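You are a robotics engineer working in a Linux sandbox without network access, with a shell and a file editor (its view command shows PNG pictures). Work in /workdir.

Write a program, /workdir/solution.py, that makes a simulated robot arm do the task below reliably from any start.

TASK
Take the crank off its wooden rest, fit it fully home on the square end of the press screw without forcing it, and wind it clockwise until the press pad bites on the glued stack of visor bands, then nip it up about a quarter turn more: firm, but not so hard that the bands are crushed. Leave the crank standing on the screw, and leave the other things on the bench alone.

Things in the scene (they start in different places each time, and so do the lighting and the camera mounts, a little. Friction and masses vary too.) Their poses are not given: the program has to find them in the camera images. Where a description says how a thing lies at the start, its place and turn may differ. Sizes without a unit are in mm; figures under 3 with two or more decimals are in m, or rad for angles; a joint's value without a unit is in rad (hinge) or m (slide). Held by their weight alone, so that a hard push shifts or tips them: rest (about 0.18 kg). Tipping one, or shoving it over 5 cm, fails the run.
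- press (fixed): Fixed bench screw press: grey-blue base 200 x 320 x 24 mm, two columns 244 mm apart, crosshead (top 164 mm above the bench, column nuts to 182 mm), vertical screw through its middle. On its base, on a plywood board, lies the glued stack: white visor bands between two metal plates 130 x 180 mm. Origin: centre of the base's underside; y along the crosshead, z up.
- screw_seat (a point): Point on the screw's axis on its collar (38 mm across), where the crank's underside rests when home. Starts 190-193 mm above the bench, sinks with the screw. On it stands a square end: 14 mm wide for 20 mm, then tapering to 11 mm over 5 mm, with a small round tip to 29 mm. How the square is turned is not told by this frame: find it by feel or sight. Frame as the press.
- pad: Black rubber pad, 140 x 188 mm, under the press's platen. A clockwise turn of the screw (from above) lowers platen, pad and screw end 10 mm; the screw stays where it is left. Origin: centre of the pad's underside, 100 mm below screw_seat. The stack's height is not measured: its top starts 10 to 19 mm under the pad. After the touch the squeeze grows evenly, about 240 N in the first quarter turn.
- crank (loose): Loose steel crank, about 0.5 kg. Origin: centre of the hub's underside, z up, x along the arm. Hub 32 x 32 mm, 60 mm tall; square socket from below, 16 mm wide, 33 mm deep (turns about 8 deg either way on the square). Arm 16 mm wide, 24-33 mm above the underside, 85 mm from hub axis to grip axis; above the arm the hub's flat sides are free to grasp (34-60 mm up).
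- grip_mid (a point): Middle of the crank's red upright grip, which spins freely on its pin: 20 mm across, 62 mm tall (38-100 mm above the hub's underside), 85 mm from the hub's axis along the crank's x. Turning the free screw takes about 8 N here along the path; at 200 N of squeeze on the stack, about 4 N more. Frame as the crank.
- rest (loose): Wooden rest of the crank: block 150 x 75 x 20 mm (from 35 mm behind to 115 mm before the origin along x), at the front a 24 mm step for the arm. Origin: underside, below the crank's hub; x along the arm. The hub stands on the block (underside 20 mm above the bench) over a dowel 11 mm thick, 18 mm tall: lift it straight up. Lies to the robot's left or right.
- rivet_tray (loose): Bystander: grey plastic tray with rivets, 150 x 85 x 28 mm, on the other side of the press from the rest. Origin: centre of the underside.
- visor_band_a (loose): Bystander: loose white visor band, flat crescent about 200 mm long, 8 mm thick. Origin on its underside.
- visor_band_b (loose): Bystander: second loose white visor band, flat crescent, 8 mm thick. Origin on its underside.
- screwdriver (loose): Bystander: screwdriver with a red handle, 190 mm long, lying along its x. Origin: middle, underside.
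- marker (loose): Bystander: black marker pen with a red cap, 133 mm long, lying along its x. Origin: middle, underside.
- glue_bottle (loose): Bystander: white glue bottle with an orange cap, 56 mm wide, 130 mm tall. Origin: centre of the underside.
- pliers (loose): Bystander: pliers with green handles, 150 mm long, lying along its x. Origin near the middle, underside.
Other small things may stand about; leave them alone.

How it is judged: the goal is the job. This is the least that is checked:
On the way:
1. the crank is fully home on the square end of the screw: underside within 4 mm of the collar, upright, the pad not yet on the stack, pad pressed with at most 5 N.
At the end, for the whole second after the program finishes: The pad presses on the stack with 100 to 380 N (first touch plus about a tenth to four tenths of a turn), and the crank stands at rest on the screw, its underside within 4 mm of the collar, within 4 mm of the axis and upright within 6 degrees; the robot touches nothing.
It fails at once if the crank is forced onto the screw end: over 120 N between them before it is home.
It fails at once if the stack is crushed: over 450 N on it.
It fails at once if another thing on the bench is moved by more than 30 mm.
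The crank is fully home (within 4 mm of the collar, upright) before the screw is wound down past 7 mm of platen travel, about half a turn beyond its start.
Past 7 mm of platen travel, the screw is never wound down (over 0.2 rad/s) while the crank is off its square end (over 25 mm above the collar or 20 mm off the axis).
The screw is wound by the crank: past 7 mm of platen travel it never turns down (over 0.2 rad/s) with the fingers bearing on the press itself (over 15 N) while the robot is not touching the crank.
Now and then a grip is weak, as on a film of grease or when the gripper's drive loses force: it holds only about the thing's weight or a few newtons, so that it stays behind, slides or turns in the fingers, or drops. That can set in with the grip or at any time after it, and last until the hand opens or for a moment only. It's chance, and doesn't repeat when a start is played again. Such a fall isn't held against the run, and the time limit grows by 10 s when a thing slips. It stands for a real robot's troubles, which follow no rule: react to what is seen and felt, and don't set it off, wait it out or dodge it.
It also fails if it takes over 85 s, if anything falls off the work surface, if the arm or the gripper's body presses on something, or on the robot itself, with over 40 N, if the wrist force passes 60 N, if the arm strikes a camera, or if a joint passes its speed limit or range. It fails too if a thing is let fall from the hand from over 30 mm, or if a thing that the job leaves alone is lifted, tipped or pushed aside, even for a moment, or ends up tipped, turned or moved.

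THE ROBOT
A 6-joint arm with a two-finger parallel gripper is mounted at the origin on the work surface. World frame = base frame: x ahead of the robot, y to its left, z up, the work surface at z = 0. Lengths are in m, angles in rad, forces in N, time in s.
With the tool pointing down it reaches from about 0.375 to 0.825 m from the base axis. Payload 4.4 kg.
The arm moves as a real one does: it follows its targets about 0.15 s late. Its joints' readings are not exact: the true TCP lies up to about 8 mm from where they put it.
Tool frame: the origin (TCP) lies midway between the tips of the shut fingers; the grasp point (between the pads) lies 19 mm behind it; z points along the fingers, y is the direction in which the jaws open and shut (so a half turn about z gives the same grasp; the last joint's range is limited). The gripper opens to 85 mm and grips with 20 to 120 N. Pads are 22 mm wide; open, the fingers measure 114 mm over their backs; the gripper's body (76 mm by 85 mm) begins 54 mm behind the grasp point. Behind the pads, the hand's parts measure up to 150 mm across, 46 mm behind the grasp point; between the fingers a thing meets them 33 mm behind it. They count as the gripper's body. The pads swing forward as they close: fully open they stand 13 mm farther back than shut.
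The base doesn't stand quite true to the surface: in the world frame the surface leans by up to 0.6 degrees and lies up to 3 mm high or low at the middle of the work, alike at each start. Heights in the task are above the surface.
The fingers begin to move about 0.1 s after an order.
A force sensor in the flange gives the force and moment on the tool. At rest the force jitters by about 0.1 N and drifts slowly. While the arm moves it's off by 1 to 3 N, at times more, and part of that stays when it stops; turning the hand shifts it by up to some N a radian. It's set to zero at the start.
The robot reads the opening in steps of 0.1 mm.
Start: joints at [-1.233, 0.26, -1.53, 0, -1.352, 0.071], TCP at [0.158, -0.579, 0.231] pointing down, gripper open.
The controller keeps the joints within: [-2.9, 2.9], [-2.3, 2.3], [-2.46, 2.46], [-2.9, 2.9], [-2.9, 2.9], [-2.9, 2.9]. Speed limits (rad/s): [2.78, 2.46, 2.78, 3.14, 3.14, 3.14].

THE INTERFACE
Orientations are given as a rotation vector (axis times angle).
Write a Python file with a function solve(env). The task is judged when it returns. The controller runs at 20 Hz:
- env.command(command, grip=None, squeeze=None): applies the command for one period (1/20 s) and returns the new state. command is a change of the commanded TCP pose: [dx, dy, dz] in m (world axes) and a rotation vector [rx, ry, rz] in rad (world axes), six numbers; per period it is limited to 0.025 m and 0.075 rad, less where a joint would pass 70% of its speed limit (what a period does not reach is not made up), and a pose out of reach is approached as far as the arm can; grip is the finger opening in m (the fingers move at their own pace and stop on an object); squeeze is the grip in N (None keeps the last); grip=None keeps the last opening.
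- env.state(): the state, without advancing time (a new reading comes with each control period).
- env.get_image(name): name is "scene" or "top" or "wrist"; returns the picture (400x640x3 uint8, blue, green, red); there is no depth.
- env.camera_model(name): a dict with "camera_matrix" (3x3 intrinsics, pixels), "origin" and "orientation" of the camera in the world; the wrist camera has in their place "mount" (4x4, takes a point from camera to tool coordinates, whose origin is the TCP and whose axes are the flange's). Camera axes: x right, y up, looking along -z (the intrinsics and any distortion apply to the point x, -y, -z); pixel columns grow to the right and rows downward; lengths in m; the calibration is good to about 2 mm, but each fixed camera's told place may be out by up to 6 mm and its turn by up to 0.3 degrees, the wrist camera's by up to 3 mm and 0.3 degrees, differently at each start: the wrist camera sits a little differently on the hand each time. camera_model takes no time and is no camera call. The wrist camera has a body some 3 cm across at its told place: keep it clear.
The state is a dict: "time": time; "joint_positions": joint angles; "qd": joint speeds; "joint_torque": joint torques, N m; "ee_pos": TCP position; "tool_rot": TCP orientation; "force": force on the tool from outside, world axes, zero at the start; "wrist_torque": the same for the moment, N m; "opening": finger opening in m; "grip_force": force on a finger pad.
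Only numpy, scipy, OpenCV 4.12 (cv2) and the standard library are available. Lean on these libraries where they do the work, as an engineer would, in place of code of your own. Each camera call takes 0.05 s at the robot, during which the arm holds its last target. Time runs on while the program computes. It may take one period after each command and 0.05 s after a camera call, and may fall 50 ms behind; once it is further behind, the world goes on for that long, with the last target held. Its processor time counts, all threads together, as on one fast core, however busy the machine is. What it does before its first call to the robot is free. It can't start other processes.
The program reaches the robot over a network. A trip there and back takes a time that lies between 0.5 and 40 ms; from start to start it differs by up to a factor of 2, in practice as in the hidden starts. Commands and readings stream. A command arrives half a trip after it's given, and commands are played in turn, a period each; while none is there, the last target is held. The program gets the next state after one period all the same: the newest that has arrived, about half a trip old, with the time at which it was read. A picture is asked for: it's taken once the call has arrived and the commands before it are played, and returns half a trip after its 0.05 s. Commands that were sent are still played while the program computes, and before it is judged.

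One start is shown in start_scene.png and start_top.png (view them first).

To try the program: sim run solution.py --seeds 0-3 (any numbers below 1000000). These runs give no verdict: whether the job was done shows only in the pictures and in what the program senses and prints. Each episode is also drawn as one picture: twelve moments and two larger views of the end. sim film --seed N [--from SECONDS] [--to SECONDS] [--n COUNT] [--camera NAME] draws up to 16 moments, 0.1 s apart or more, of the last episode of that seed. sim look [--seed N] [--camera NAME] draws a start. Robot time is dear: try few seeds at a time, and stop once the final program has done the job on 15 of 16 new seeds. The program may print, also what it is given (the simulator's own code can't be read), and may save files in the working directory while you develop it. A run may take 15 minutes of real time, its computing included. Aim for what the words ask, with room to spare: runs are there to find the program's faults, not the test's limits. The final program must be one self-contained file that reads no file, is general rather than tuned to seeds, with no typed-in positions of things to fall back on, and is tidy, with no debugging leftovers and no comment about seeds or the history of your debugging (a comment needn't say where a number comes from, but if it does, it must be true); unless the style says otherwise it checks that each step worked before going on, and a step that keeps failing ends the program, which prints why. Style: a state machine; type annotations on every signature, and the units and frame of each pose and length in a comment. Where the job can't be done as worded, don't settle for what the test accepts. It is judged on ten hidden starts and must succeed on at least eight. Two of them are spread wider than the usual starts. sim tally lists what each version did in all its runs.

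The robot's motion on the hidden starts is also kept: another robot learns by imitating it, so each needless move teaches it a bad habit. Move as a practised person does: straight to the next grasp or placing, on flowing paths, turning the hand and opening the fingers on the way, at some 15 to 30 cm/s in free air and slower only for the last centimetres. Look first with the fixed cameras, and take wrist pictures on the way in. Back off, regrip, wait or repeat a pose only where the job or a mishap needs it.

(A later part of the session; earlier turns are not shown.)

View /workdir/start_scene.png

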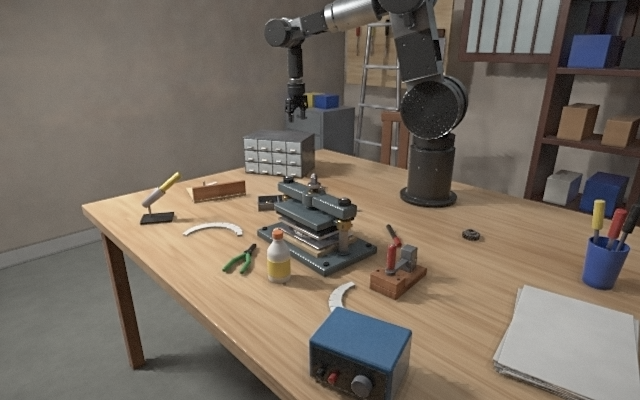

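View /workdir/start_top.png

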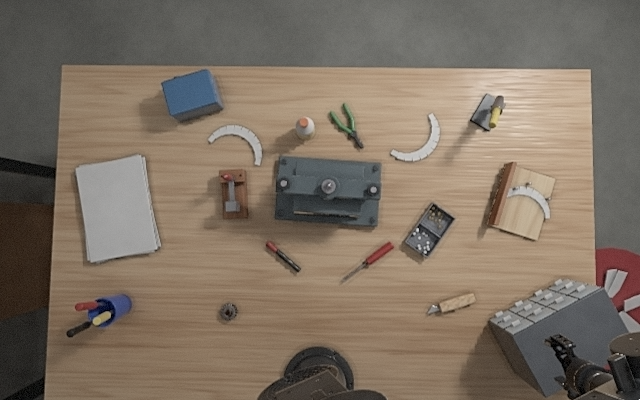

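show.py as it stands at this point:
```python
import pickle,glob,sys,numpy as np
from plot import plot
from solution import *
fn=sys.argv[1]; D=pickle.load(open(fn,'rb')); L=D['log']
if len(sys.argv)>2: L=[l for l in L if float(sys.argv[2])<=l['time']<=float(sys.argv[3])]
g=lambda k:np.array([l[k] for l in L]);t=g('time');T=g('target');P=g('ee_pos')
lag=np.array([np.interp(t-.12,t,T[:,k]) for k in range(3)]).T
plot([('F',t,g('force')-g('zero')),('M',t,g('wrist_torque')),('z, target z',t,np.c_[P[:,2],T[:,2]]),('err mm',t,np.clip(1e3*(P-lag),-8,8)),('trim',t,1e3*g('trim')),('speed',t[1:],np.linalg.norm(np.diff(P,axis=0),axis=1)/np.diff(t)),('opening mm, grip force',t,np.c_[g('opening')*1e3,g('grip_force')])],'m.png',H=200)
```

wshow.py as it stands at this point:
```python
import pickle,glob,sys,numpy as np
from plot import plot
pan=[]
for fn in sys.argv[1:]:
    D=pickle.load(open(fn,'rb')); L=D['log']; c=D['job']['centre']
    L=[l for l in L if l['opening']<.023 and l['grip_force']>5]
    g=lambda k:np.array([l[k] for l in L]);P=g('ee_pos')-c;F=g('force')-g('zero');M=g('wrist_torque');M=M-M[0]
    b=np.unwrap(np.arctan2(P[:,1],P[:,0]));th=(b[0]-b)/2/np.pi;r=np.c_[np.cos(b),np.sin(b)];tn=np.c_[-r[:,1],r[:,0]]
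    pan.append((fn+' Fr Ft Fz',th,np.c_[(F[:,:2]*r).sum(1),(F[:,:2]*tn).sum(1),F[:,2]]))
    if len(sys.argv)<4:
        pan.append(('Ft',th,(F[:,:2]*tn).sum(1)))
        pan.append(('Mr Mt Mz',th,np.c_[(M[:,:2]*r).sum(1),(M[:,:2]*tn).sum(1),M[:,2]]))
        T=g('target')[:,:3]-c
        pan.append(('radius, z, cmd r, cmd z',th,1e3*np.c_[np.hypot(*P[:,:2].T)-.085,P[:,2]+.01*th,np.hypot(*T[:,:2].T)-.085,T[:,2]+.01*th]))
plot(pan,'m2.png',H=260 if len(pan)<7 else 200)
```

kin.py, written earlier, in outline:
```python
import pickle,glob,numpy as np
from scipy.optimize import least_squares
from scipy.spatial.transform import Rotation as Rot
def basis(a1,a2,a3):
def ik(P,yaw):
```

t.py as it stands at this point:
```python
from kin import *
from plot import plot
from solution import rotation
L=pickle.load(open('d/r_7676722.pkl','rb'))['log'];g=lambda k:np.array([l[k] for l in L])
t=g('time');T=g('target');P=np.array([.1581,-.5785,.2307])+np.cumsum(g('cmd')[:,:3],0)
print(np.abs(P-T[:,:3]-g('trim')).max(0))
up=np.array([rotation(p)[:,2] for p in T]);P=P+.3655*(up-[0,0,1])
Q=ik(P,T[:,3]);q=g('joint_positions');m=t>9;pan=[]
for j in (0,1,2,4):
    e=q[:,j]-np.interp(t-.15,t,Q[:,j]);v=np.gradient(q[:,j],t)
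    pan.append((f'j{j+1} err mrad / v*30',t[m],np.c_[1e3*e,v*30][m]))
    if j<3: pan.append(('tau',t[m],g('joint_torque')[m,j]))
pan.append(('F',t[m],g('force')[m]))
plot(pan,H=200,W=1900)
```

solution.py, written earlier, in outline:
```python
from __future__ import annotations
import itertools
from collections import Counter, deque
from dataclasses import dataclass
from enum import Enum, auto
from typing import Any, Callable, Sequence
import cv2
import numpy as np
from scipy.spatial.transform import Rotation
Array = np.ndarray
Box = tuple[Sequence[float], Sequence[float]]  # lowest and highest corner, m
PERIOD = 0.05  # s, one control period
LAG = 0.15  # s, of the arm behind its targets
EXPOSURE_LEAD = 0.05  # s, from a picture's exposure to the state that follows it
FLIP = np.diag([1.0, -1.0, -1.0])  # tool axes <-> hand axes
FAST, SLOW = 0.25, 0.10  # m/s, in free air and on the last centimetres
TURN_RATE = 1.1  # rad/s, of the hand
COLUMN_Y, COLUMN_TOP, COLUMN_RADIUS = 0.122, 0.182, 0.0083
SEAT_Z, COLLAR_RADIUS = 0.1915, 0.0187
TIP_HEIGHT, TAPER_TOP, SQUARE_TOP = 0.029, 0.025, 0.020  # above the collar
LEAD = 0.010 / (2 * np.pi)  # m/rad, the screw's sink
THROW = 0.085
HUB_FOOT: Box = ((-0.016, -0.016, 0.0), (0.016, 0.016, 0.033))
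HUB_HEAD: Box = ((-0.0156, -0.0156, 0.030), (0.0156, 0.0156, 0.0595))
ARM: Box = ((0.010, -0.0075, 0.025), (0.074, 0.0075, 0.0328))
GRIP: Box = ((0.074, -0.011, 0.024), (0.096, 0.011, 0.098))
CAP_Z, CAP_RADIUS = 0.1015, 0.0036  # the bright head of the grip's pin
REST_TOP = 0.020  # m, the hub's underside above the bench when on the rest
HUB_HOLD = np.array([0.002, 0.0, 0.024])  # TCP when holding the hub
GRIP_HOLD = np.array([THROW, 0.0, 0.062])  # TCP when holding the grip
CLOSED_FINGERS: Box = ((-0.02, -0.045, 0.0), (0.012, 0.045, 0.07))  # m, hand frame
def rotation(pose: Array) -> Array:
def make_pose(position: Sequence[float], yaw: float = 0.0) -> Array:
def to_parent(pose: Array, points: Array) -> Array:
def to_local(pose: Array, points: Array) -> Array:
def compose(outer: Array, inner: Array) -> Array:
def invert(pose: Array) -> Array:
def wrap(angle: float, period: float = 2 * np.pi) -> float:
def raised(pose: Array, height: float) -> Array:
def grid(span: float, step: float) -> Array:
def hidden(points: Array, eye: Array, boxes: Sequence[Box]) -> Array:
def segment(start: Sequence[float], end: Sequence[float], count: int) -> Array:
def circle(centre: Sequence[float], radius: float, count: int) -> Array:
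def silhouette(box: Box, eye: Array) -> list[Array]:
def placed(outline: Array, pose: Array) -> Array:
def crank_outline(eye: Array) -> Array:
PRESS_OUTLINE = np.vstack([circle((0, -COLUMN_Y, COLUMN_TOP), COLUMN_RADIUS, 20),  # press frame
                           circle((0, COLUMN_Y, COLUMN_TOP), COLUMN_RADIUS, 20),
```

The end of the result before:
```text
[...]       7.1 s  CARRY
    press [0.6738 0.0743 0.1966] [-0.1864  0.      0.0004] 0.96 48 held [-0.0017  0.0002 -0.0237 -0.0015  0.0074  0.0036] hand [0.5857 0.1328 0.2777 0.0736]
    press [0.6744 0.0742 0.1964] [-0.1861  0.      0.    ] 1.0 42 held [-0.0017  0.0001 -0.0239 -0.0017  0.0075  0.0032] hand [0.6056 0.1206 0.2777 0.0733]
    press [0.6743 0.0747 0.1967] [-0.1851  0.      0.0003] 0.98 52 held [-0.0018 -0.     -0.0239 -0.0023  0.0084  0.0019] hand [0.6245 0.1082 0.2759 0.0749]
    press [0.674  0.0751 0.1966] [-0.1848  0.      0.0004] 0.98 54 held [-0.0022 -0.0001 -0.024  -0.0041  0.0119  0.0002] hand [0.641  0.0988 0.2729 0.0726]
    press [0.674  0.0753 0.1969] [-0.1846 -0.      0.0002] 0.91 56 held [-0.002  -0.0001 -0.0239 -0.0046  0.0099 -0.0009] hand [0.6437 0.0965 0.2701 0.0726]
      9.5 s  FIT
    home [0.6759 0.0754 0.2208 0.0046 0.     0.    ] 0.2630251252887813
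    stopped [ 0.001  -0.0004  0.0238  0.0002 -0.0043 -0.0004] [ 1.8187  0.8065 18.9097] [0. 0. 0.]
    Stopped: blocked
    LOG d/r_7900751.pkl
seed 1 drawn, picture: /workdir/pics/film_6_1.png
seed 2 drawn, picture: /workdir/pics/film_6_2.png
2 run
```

```bash
cd /workdir; python3 show.py d/r_7914848.pkl; python3 wshow.py d/r_7914848.pkl; cat > pshow.py <<'E'
import pickle,sys,cv2,numpy as np
D=pickle.load(open(sys.argv[1],'rb')); P=D['pics']
if len(sys.argv)>2: P=[P[int(k)] for k in sys.argv[2:]]
c=[cv2.putText(p[1].copy(),f"{p[3]['time']:.2f}",(5,15),0,.5,(0,255,255)) for p in P][:15]
while len(c)%3: c.append(0*c[0])
cv2.imwrite('m3.png',np.vstack([np.hstack(c[i:i+3]) for i in range(0,len(c),3)]))
E
python3 pshow.py d/r_7900751.pkl 3 4 5 6 7 8
```

View /workdir/m.png

View /workdir/m2.png

View /workdir/m3.png

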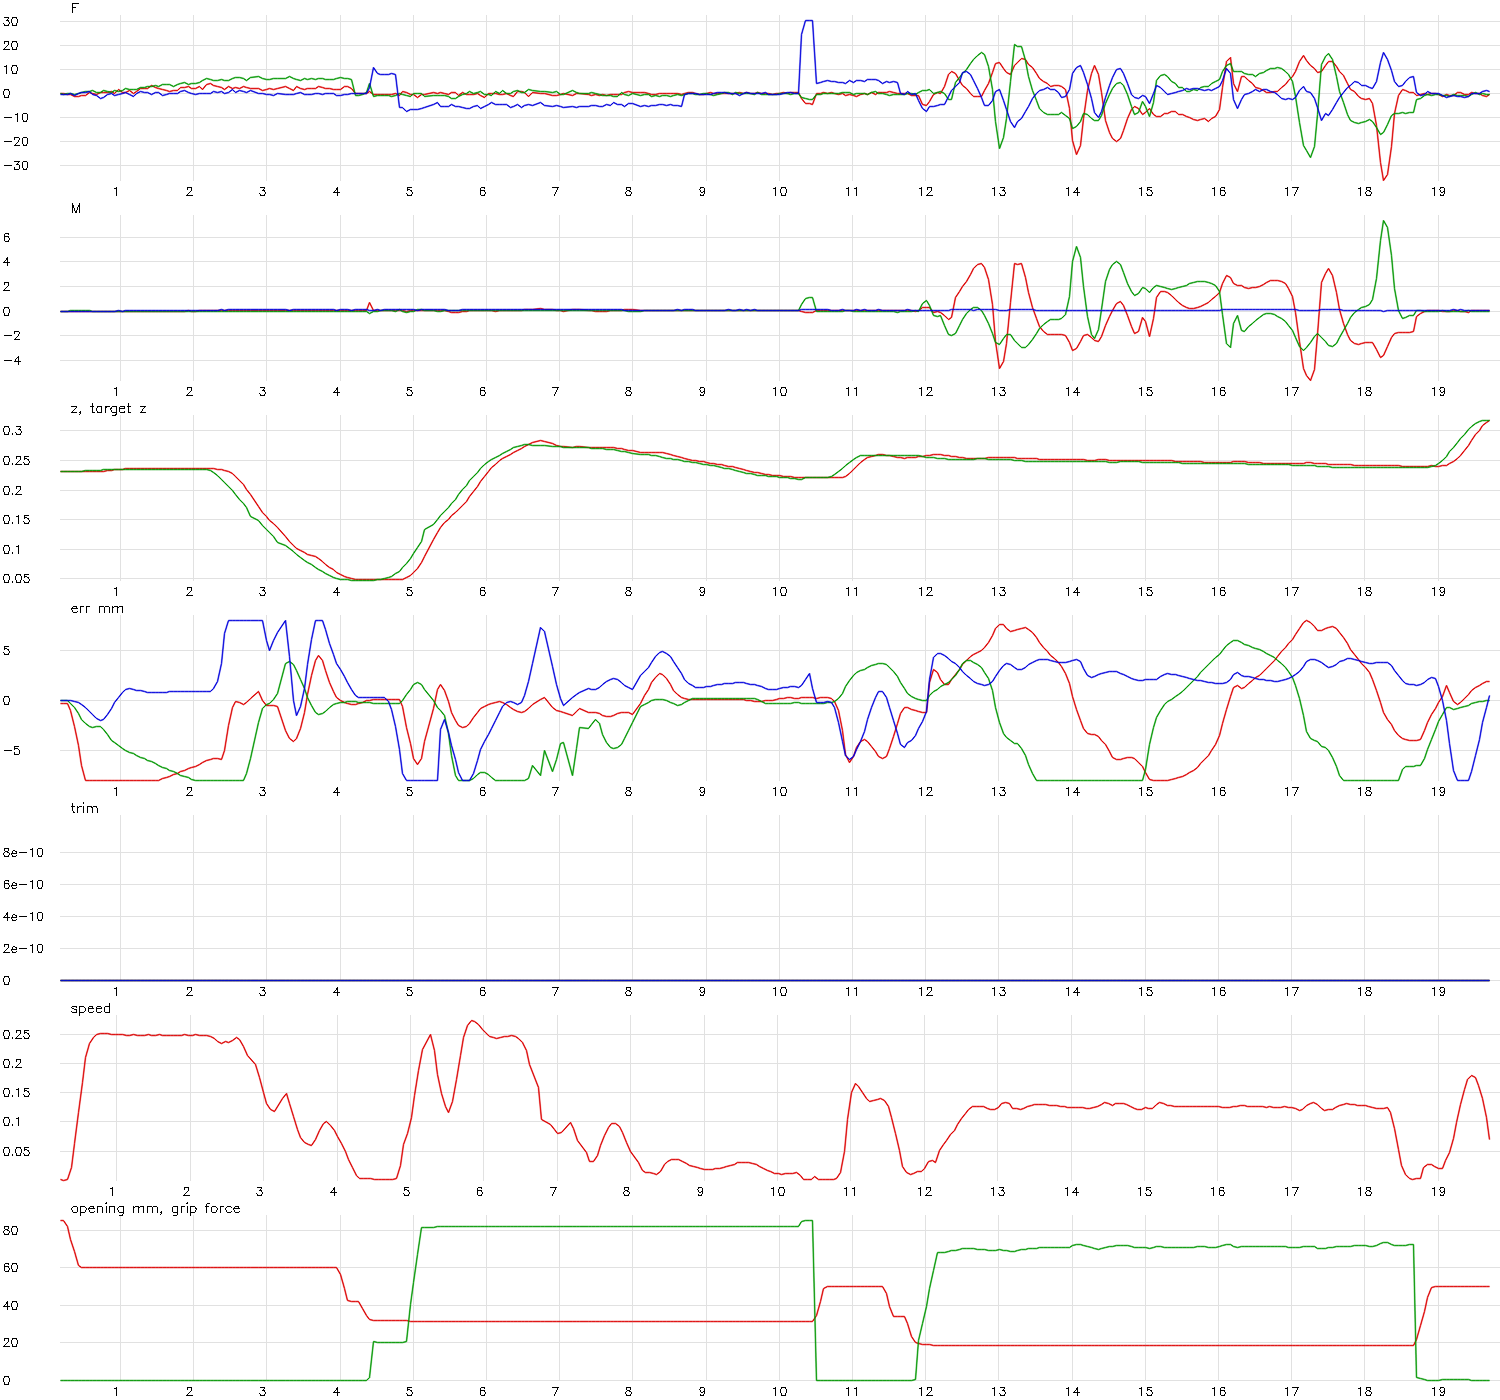

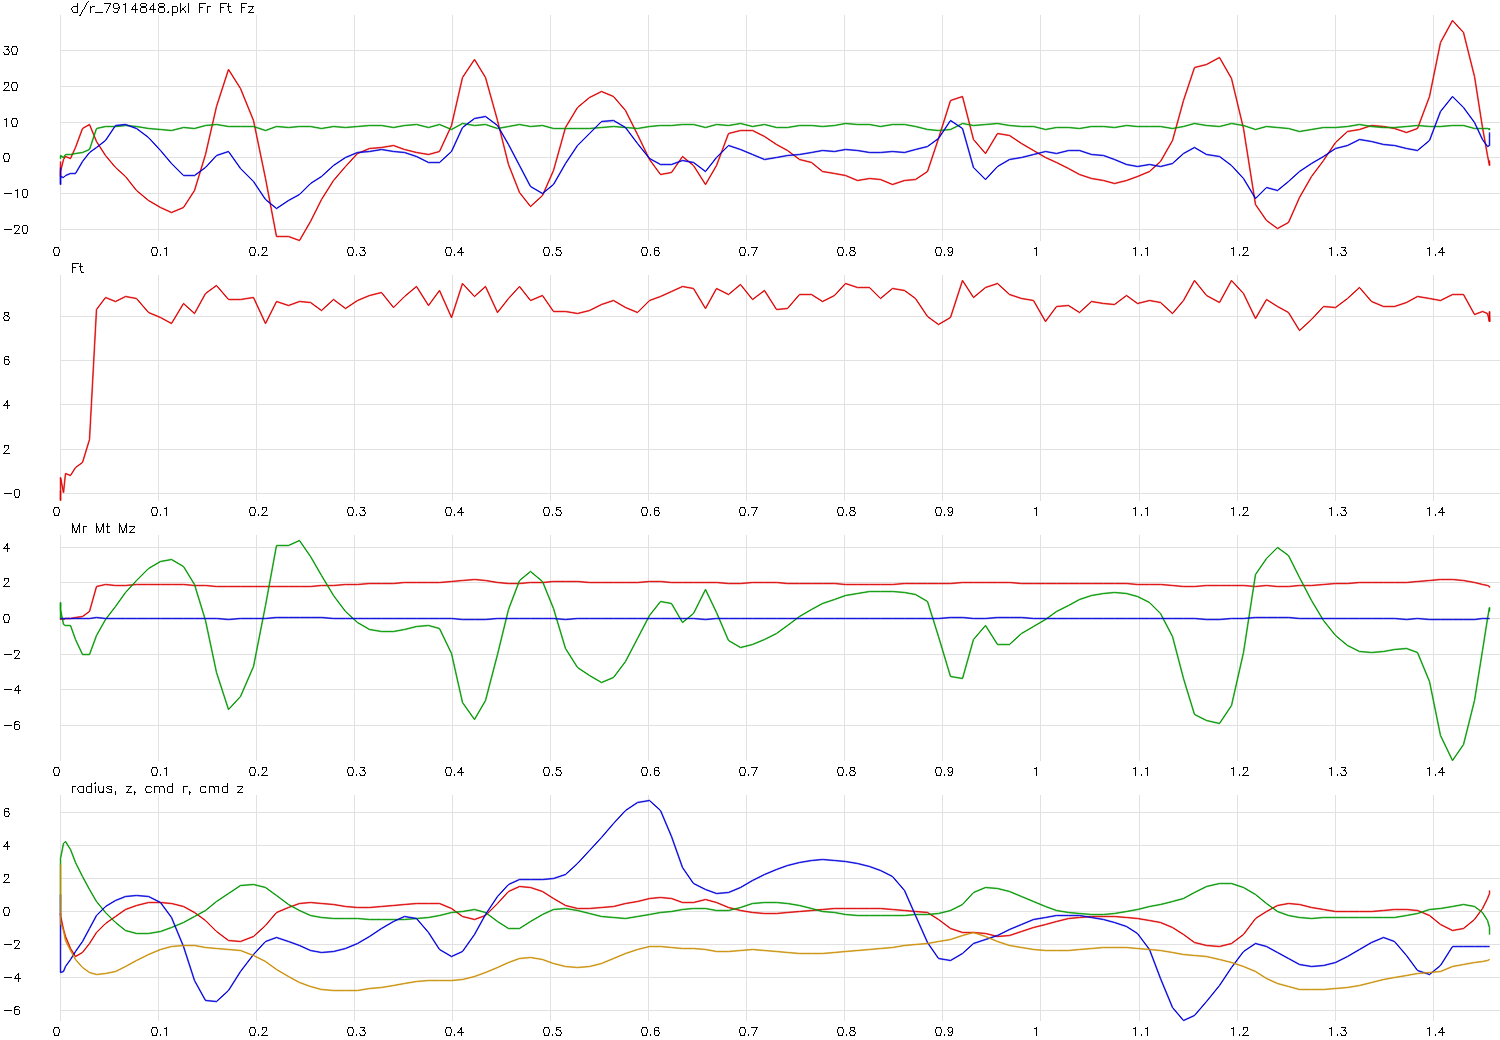

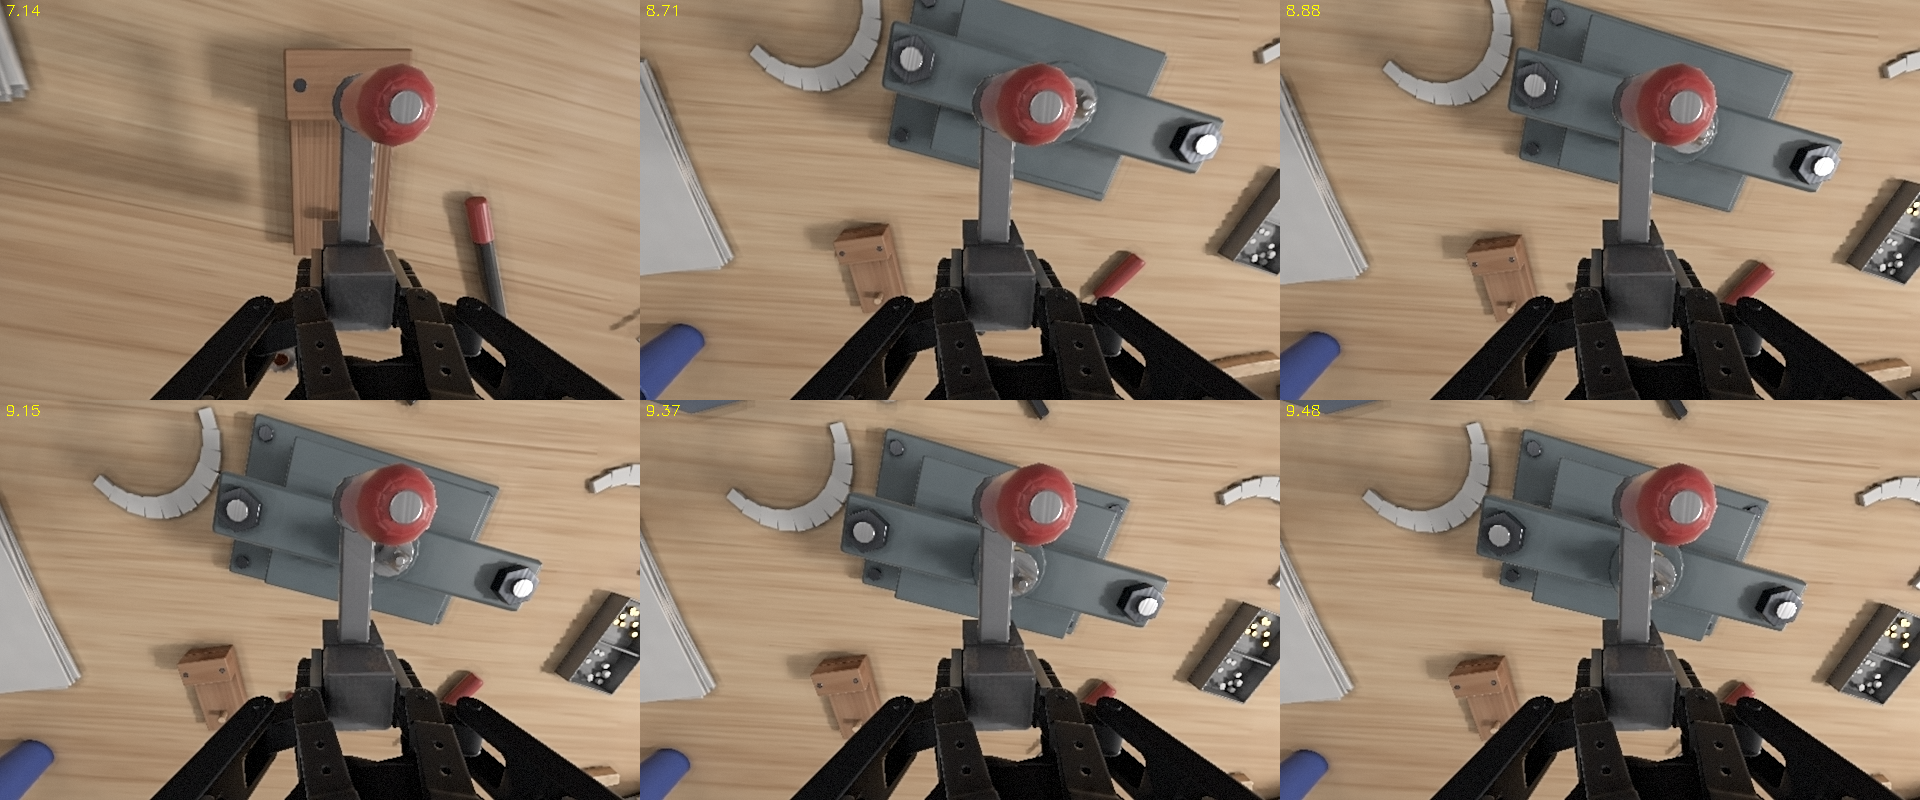

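```bash
cd /workdir; cat > t.py <<'E'
from kin import *
from solution import rotation
for fn,a,b in (('d/r_7676722.pkl',15.2,23.6),('d/r_7914848.pkl',12.2,18.3)):
    L=pickle.load(open(fn,'rb'))['log'];g=lambda k:np.array([l[k] for l in L])
    t=g('time');T=g('target');P=np.array([.1581,-.5785,.2307])+np.cumsum(g('cmd')[:,:3],0)
    Q=ik(P,T[:,3]);q=g('joint_positions');qd=g('qd');tau=g('joint_torque');m=np.where((t>a)&(t<b))[0]
    F=g('force')-g('zero')
    for j in (0,1,2,4):
        X=np.c_[np.array([Q[m-k,j]-q[m,j] for k in range(0,6)]).T,qd[m,j],np.ones(len(m)),q[m,1]-q[m,1].mean()]
        c=np.linalg.lstsq(X,tau[m,j],rcond=None)[0]
        print(j+1,c.round(0),'Kp',c[:6].sum().round(),'delay',((c[:6]*np.arange(6)*.05).sum()-c[6])/c[:6].sum(),np.std(X@c-tau[m,j]))
        mv=m[abs(qd[m,j])>.02]
        X=np.c_[np.sign(qd[mv,j]),qd[mv,j],np.gradient(qd[:,j],t)[mv],F[mv],np.ones(len(mv)),q[mv,1]-q[mv,1].mean()]
        c=np.linalg.lstsq(X,tau[mv,j],rcond=None)[0];print('    fric,visc,inertia',c.round(2),np.std(X@c-tau[mv,j]))
    print(np.ptp(q[m,3]))
E
python3 t.py
```

```text
1 [ 470. 3213. 1273. -415. 1881. -685. -483.  -23.    9.] Kp 5737.0 delay 0.15920085688353727 0.7258988681214407
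    fric,visc,inertia [21.01 17.23 21.16 -0.02 -0.64  0.03 -0.77  0.15] 0.5886266980581116
2 [-283. 5814.  845. 1100. -274.  587. -621. -132.  -74.] Kp 7789.0 delay 0.1608498438790429 1.9018117262425251
    fric,visc,inertia [ 36.67  34.17  64.06  -0.02  -0.06   0.49 -67.8  -70.88] 1.3614611956187284
3 [-1050.  3949.    72.  1277.  -292.   416.  -254.    33.   -29.] Kp 4371.0 delay 0.15914257066748125 2.378571909550525
    fric,visc,inertia [27.21 34.97 18.75 -0.32 -0.05 -0.45 36.83  5.36] 0.8479629188202965
5 [  -2.  427.  125.  510. -212.  473.  -20.   -1.    1.] Kp 1322.0 delay 0.15612142569488718 0.43572333965987314
    fric,visc,inertia [ 6.28 -2.65  1.2  -0.32 -0.01 -0.03 -0.07 -0.23] 0.367218939428281
0.0031488596591960974
1 [ 826. 1587. 3402. -742.  569.  315. -462.  -28.    4.] Kp 5956.0 delay 0.16159752774657055 0.7189540638300836
    fric,visc,inertia [21.18 28.54 21.    0.09 -0.58 -0.02 -1.09  9.4 ] 0.6686876001189634
2 [  -45.  6361. -1859.  4544. -2126.  1138.  -621.  -131.   -72.] Kp 8013.0 delay 0.16152845058830187 1.0431084627622031
    fric,visc,inertia [ 33.22  48.09  59.35  -0.1   -0.09   0.32 -63.99 -79.63] 2.096209964574283
3 [ 551. 1891. 1080.  570.  287.  349. -328.   11.   -1.] Kp 4728.0 delay 0.16083862660891238 1.0999684119425728
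    fric,visc,inertia [26.5  32.49 18.74 -0.44 -0.06 -0.45 36.66  1.09] 0.9017305138595866
5 [ 137.  230.  250.  779. -770.  635.  -37.    2.    1.] Kp 1262.0 delay 0.15501598809179648 0.3087172476303216
    fric,visc,inertia [ 6.38  2.94  0.53 -0.34 -0.05 -0.01 -0.09 -0.4 ] 0.2663290315863163
0.003483442561547673
```

```bash
cd /workdir; cat > asim.py <<'E'
import numpy as np
L1,L2,L3,Z0,LAT=.3758,.514,.3655,.3453,-.0428
def fk(q): # q (...,4): j1 j2 j3 j5
    a1=q[...,1];a2=a1-q[...,2];a3=a2-q[...,3]
    r=L1*np.sin(a1)+L2*np.sin(a2)+L3*np.sin(a3);z=Z0+L1*np.cos(a1)+L2*np.cos(a2)+L3*np.cos(a3)
    c,s=np.cos(q[...,0]),np.sin(q[...,0]);return np.stack([r*c-LAT*s,r*s+LAT*c,z],-1)
def ik(p):
    r=np.sqrt(p[...,0]**2+p[...,1]**2-LAT**2);q1=np.arctan2(p[...,1],p[...,0])-np.arctan2(LAT,r);h=p[...,2]+L3-Z0;d=np.hypot(r,h);b=np.arctan2(r,h)
    a1=b-np.arccos((L1**2+d**2-L2**2)/(2*L1*d));a2=b+np.arccos((L2**2+d**2-L1**2)/(2*L2*d))
    return np.stack([q1,a1,a1-a2,a2-np.pi],-1)
def jac(q): return np.stack([(fk(q+1e-6*e)-fk(q))/1e-6 for e in np.eye(4)],-1)
KP=np.array([5900,7900,4600,1300.]);KD=np.array([490,660,330,60.]);FR=np.array([21,35,27,6.3]);IN=np.array([21,60,19,1.])
class Sim:
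    def __init__(s,c,a0,rng,K=14e3):
        N=len(c);s.c=c+rng.normal(0,.0007,(N,3))*[1,1,0];s.a0=a0
        s.p0=s.c+.085*np.c_[np.cos(a0),np.sin(a0),0*a0];s.q=ik(s.p0);s.v=0*s.q;s.fr=FR*rng.uniform(.85,1.15,(N,4))
        last=np.sign(ik(s.p0)-ik(s.c));s.I=s.fr*last*rng.uniform(0,1,(N,4));s.h=[s.q.copy()]*4;s.th=0*a0;s.K=K;s.rng=rng;s.F=0*c
    def step(s,p):
        s.h=s.h[1:]+[ik(p)];dt=.0025;J=jac(s.q)
        for k in range(20):
            u=(k+.5)/20; u2=u+.0
            ref=(.5*(s.h[-3]*(1-u)+s.h[-2]*u)+.5*(s.h[-2]*(1-u)+s.h[-1]*u))*.8+.2*(s.h[-4]*(1-u)+s.h[-3]*u)
            o=fk(s.q)-s.c;b=np.arctan2(o[:,1],o[:,0]);s.th+=(s.a0-b-s.th+np.pi)%(2*np.pi)-np.pi
            er=np.hypot(o[:,0],o[:,1])-.085;ez=o[:,2]+.01*s.th/2/np.pi
            e=er+.45*ez;f=-s.K*(e-np.clip(e,-2e-4,2e-4));ft=9*np.clip(s.th/.2,0,1)
            s.F=np.c_[f*np.cos(b)-ft*np.sin(b),f*np.sin(b)+ft*np.cos(b),.5*f-2e3*ez]
            tau=KP*(ref-s.q)+s.I+np.einsum('nij,ni->nj',J,s.F)
            m=IN*s.v+dt*tau;s.v=np.sign(m)*np.maximum(abs(m)-dt*s.fr,0)/(IN+dt*KD);s.q=s.q+dt*s.v
        s.ez=ez
        return fk(s.q),s.F+s.rng.normal(0,.5,s.F.shape)
def run(P,N=60,seed=0,K=14e3,trace=False):
    rng=np.random.default_rng(seed);c=np.c_[rng.uniform(.48,.7,N),rng.uniform(-.1,.1,N),np.full(N,.258)];a0=rng.uniform(-.9,.9,N)
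    S=Sim(c,a0,rng,K);c=c.copy();lead=0;rate=0;give=S.p0-c-.085*np.c_[np.cos(a0),np.sin(a0),0*a0];th=0*a0;out=[];first=None
    while lead<10:
        rate=min(P['w'],rate+P.get('acc',.15));lead+=rate*.05
        pt=lambda a:c+.085*np.c_[np.cos(a0-a),np.sin(a0-a),0*a0]
        p=pt(lead);a=lead+P['adv'];x=pt(a);out_=x*[1,1,0]/np.hypot(x[:,0],x[:,1])[:,None];az=np.c_[-out_[:,1],out_[:,0],0*a0];d=np.c_[np.sin(a0-a),-np.cos(a0-a),0*a0]
        ff=P['br']*np.tanh((d*out_).sum(1)/P['sr'])[:,None]*out_+(P['ba']*np.hypot(x[:,0],x[:,1])*np.tanh((d*az).sum(1)/P['sa']))[:,None]*az
        ff[:,2]=P['bz']*np.tanh((d*out_).sum(1)/P['sr'])
        if first is None:
            rad=np.c_[np.cos(a0),np.sin(a0),0*a0];first=P['f0']*(P['br']*np.sign((rad*out_).sum(1))[:,None]*out_+(P['ba']*.6*np.sign((rad*az).sum(1)))[:,None]*az);first[:,2]=P['z0'];prop=0
        pos,F=S.step(p+give+ff-first+prop-np.c_[0*th,0*th,.01*th/2/np.pi])
        o=pos-c;b=np.arctan2(o[:,1],o[:,0]);th+=(a0-b-th+np.pi)%(2*np.pi)-np.pi;r=np.c_[np.cos(b),np.sin(b),0*b]
        fr=(F*r).sum(1);er=.085-(o*r).sum(1);ez=-.01*th/2/np.pi-o[:,2]
        give=give+r*(P['kp']*er+P['kf']*fr)[:,None];give[:,2]+=P['kpz']*ez+P['kfz']*F[:,2]
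        prop=r*(P['c']*fr)[:,None]
        out.append(np.c_[np.linalg.norm(S.F,axis=1),fr,S.ez*1e3,th])
    out=np.array(out)
    return out if trace else (out[...,0].max(0).mean(),out[...,0].max(),out[...,1].std(),abs(out[...,2]).max(0).mean())
if __name__=='__main__':
    np.set_printoptions(precision=1,suppress=True)
    B=dict(w=1.5,adv=0,br=0,ba=0,bz=0,sr=.12,sa=.12,f0=0,z0=0,kp=0,kf=4e-5,kpz=0,kfz=4e-5,c=0)
    print('run1',np.array(run(B)))
    B.update(br=.0025,ba=.005,adv=.12,f0=1,kp=.12,kpz=.12,kf=2.5e-5,kfz=2.5e-5);print('run2',np.array(run(B)))
    steps=dict(adv=.04,br=.0005,ba=.0007,bz=.0005,sr=.04,sa=.04,f0=.3,z0=.001,kp=.03,kf=6e-6,kpz=.03,kfz=6e-6,c=1e-5)
    def J(P):
        r=np.array(run(P));return r[0]+.2*r[1]+r[2]+2*r[3],r
    best,r=J(B)
    for it in range(5):
        for k,st in steps.items():
            for sg in (1,-1):
                P=dict(B);P[k]+=sg*st
                if P[k]<0 and k in('kp','kf','kpz','kfz') or k in('sr','sa') and P[k]<.03: continue
                j,rr=J(P)
                if j<best: best,B,r=j,P,rr;break
        print(r,{k:float('%.3g'%v) for k,v in B.items()},flush=True)
    for w in(1.2,1.8): print(w,np.array(run(dict(B,w=w))))
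    print(np.array(run(B,K=25e3)))
E
time python3 asim.py
```

```text
run1 [31.1 37.9  8.9  3.1]
run2 [38.7 50.3 11.3  2.5]
[22.6 33.   6.5  1.9] {'w': 1.5, 'adv': 0.08, 'br': 0.002, 'ba': 0.0057, 'bz': -0.0005, 'sr': 0.16, 'sa': 0.08, 'f0': 0.7, 'z0': -0.001, 'kp': 0.09, 'kf': 2.5e-05, 'kpz': 0.12, 'kfz': 3.1e-05, 'c': 1e-05}
[18.3 26.8  5.1  1.8] {'w': 1.5, 'adv': 0.04, 'br': 0.002, 'ba': 0.0057, 'bz': -0.001, 'sr': 0.2, 'sa': 0.08, 'f0': 0.4, 'z0': -0.001, 'kp': 0.06, 'kf': 1.9e-05, 'kpz': 0.12, 'kfz': 3.1e-05, 'c': 2e-05}
[17.2 22.1  4.3  1.8] {'w': 1.5, 'adv': -1.39e-17, 'br': 0.002, 'ba': 0.005, 'bz': -0.001, 'sr': 0.2, 'sa': 0.08, 'f0': 0.4, 'z0': -0.001, 'kp': 0.03, 'kf': 1.9e-05, 'kpz': 0.09, 'kfz': 2.5e-05, 'c': 3e-05}
[16.4 19.9  3.9  2. ] {'w': 1.5, 'adv': -0.04, 'br': 0.002, 'ba': 0.005, 'bz': -0.001, 'sr': 0.16, 'sa': 0.08, 'f0': 0.4, 'z0': -0.001, 'kp': 0.0, 'kf': 1.9e-05, 'kpz': 0.06, 'kfz': 1.9e-05, 'c': 4e-05}
[15.5 19.8  3.9  1.9] {'w': 1.5, 'adv': -0.04, 'br': 0.002, 'ba': 0.005, 'bz': -0.0005, 'sr': 0.12, 'sa': 0.04, 'f0': 0.4, 'z0': -0.001, 'kp': 0.0, 'kf': 1.3e-05, 'kpz': 0.09, 'kfz': 1.3e-05, 'c': 5e-05}
1.2 [15.6 19.8  3.7  1.8]
1.8 [15.9 19.8  4.3  2.4]
[19.2 24.4  4.8  1.9]

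real	0m59.725s
user	0m59.934s
sys	0m0.076s
```

```bash
cd /workdir; cat > t.py <<'E'
from asim import *
np.set_printoptions(precision=1,suppress=True)
B=dict(w=1.5,adv=0,br=.002,ba=.005,bz=0,sr=.15,sa=.07,f0=0,z0=0,kp=0,kf=1.5e-5,kpz=.09,kfz=1.5e-5,c=4e-5)
for d in ({},dict(adv=-.04),dict(adv=-.04,ba=.004),dict(adv=-.04,bz=-.0007),dict(adv=-.04,f0=.4),dict(adv=-.04,w=1.75),dict(adv=-.04,c=3e-5)):
    print(d,np.array(run(dict(B,**d))),np.array(run(dict(B,**d),K=28e3)),np.array(run(dict(B,**d),K=7e3)))
E
python3 t.py
cat > t2.py <<'E'
import pickle,numpy as np
from solution import *
np.set_printoptions(precision=4,suppress=True)
for fn,a,b in(('d/r_7914848.pkl',(3.8,4.3),(4.95,5.3)),('d/r_7900751.pkl',(5.7,6.2),(6.9,7.3))):
    L=pickle.load(open(fn,'rb'))['log'];g=lambda k,w:np.mean([l[k] for l in L if w[0]<l['time']<w[1]],0)
    R=rotation(make_pose((0,0,0),g('target',a)[3]));print((g('force',b)-g('force',a))@R,(g('wrist_torque',b)-g('wrist_torque',a))@R)
E
python3 t2.py
```

```text
{} [16.3 24.7  4.1  2. ] [22.6 34.4  5.4  2. ] [13.  20.5  3.   2. ]
{'adv': -0.04} [15.9 24.7  4.   2. ] [21.1 28.5  5.1  2. ] [12.9 20.6  2.9  2. ]
{'adv': -0.04, 'ba': 0.004} [16.7 25.4  4.4  1.9] [22.7 30.6  5.6  1.9] [13.5 21.6  3.3  2. ]
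{'adv': -0.04, 'bz': -0.0007} [16.6 23.3  3.9  1.9] [21.3 28.8  5.   1.8] [13.  19.5  2.9  1.9]
{'adv': -0.04, 'f0': 0.4} [15.9 24.4  4.   1.9] [20.8 27.7  5.1  1.9] [13.  18.7  3.   2. ]
{'adv': -0.04, 'w': 1.75} [16.  24.7  4.2  2.5] [21.2 31.7  5.3  2.5] [13.4 20.6  3.1  2.5]
{'adv': -0.04, 'c': 3e-05} [15.9 24.8  4.   2. ] [21.  28.4  5.1  2. ] [13.  20.6  3.   2. ]
[-0.2784 -0.4247 -6.1693] [0.0016 0.0761 0.0021]
[ 0.1888  0.0039 -5.3944] [ 0.0193  0.052  -0.0027]
```

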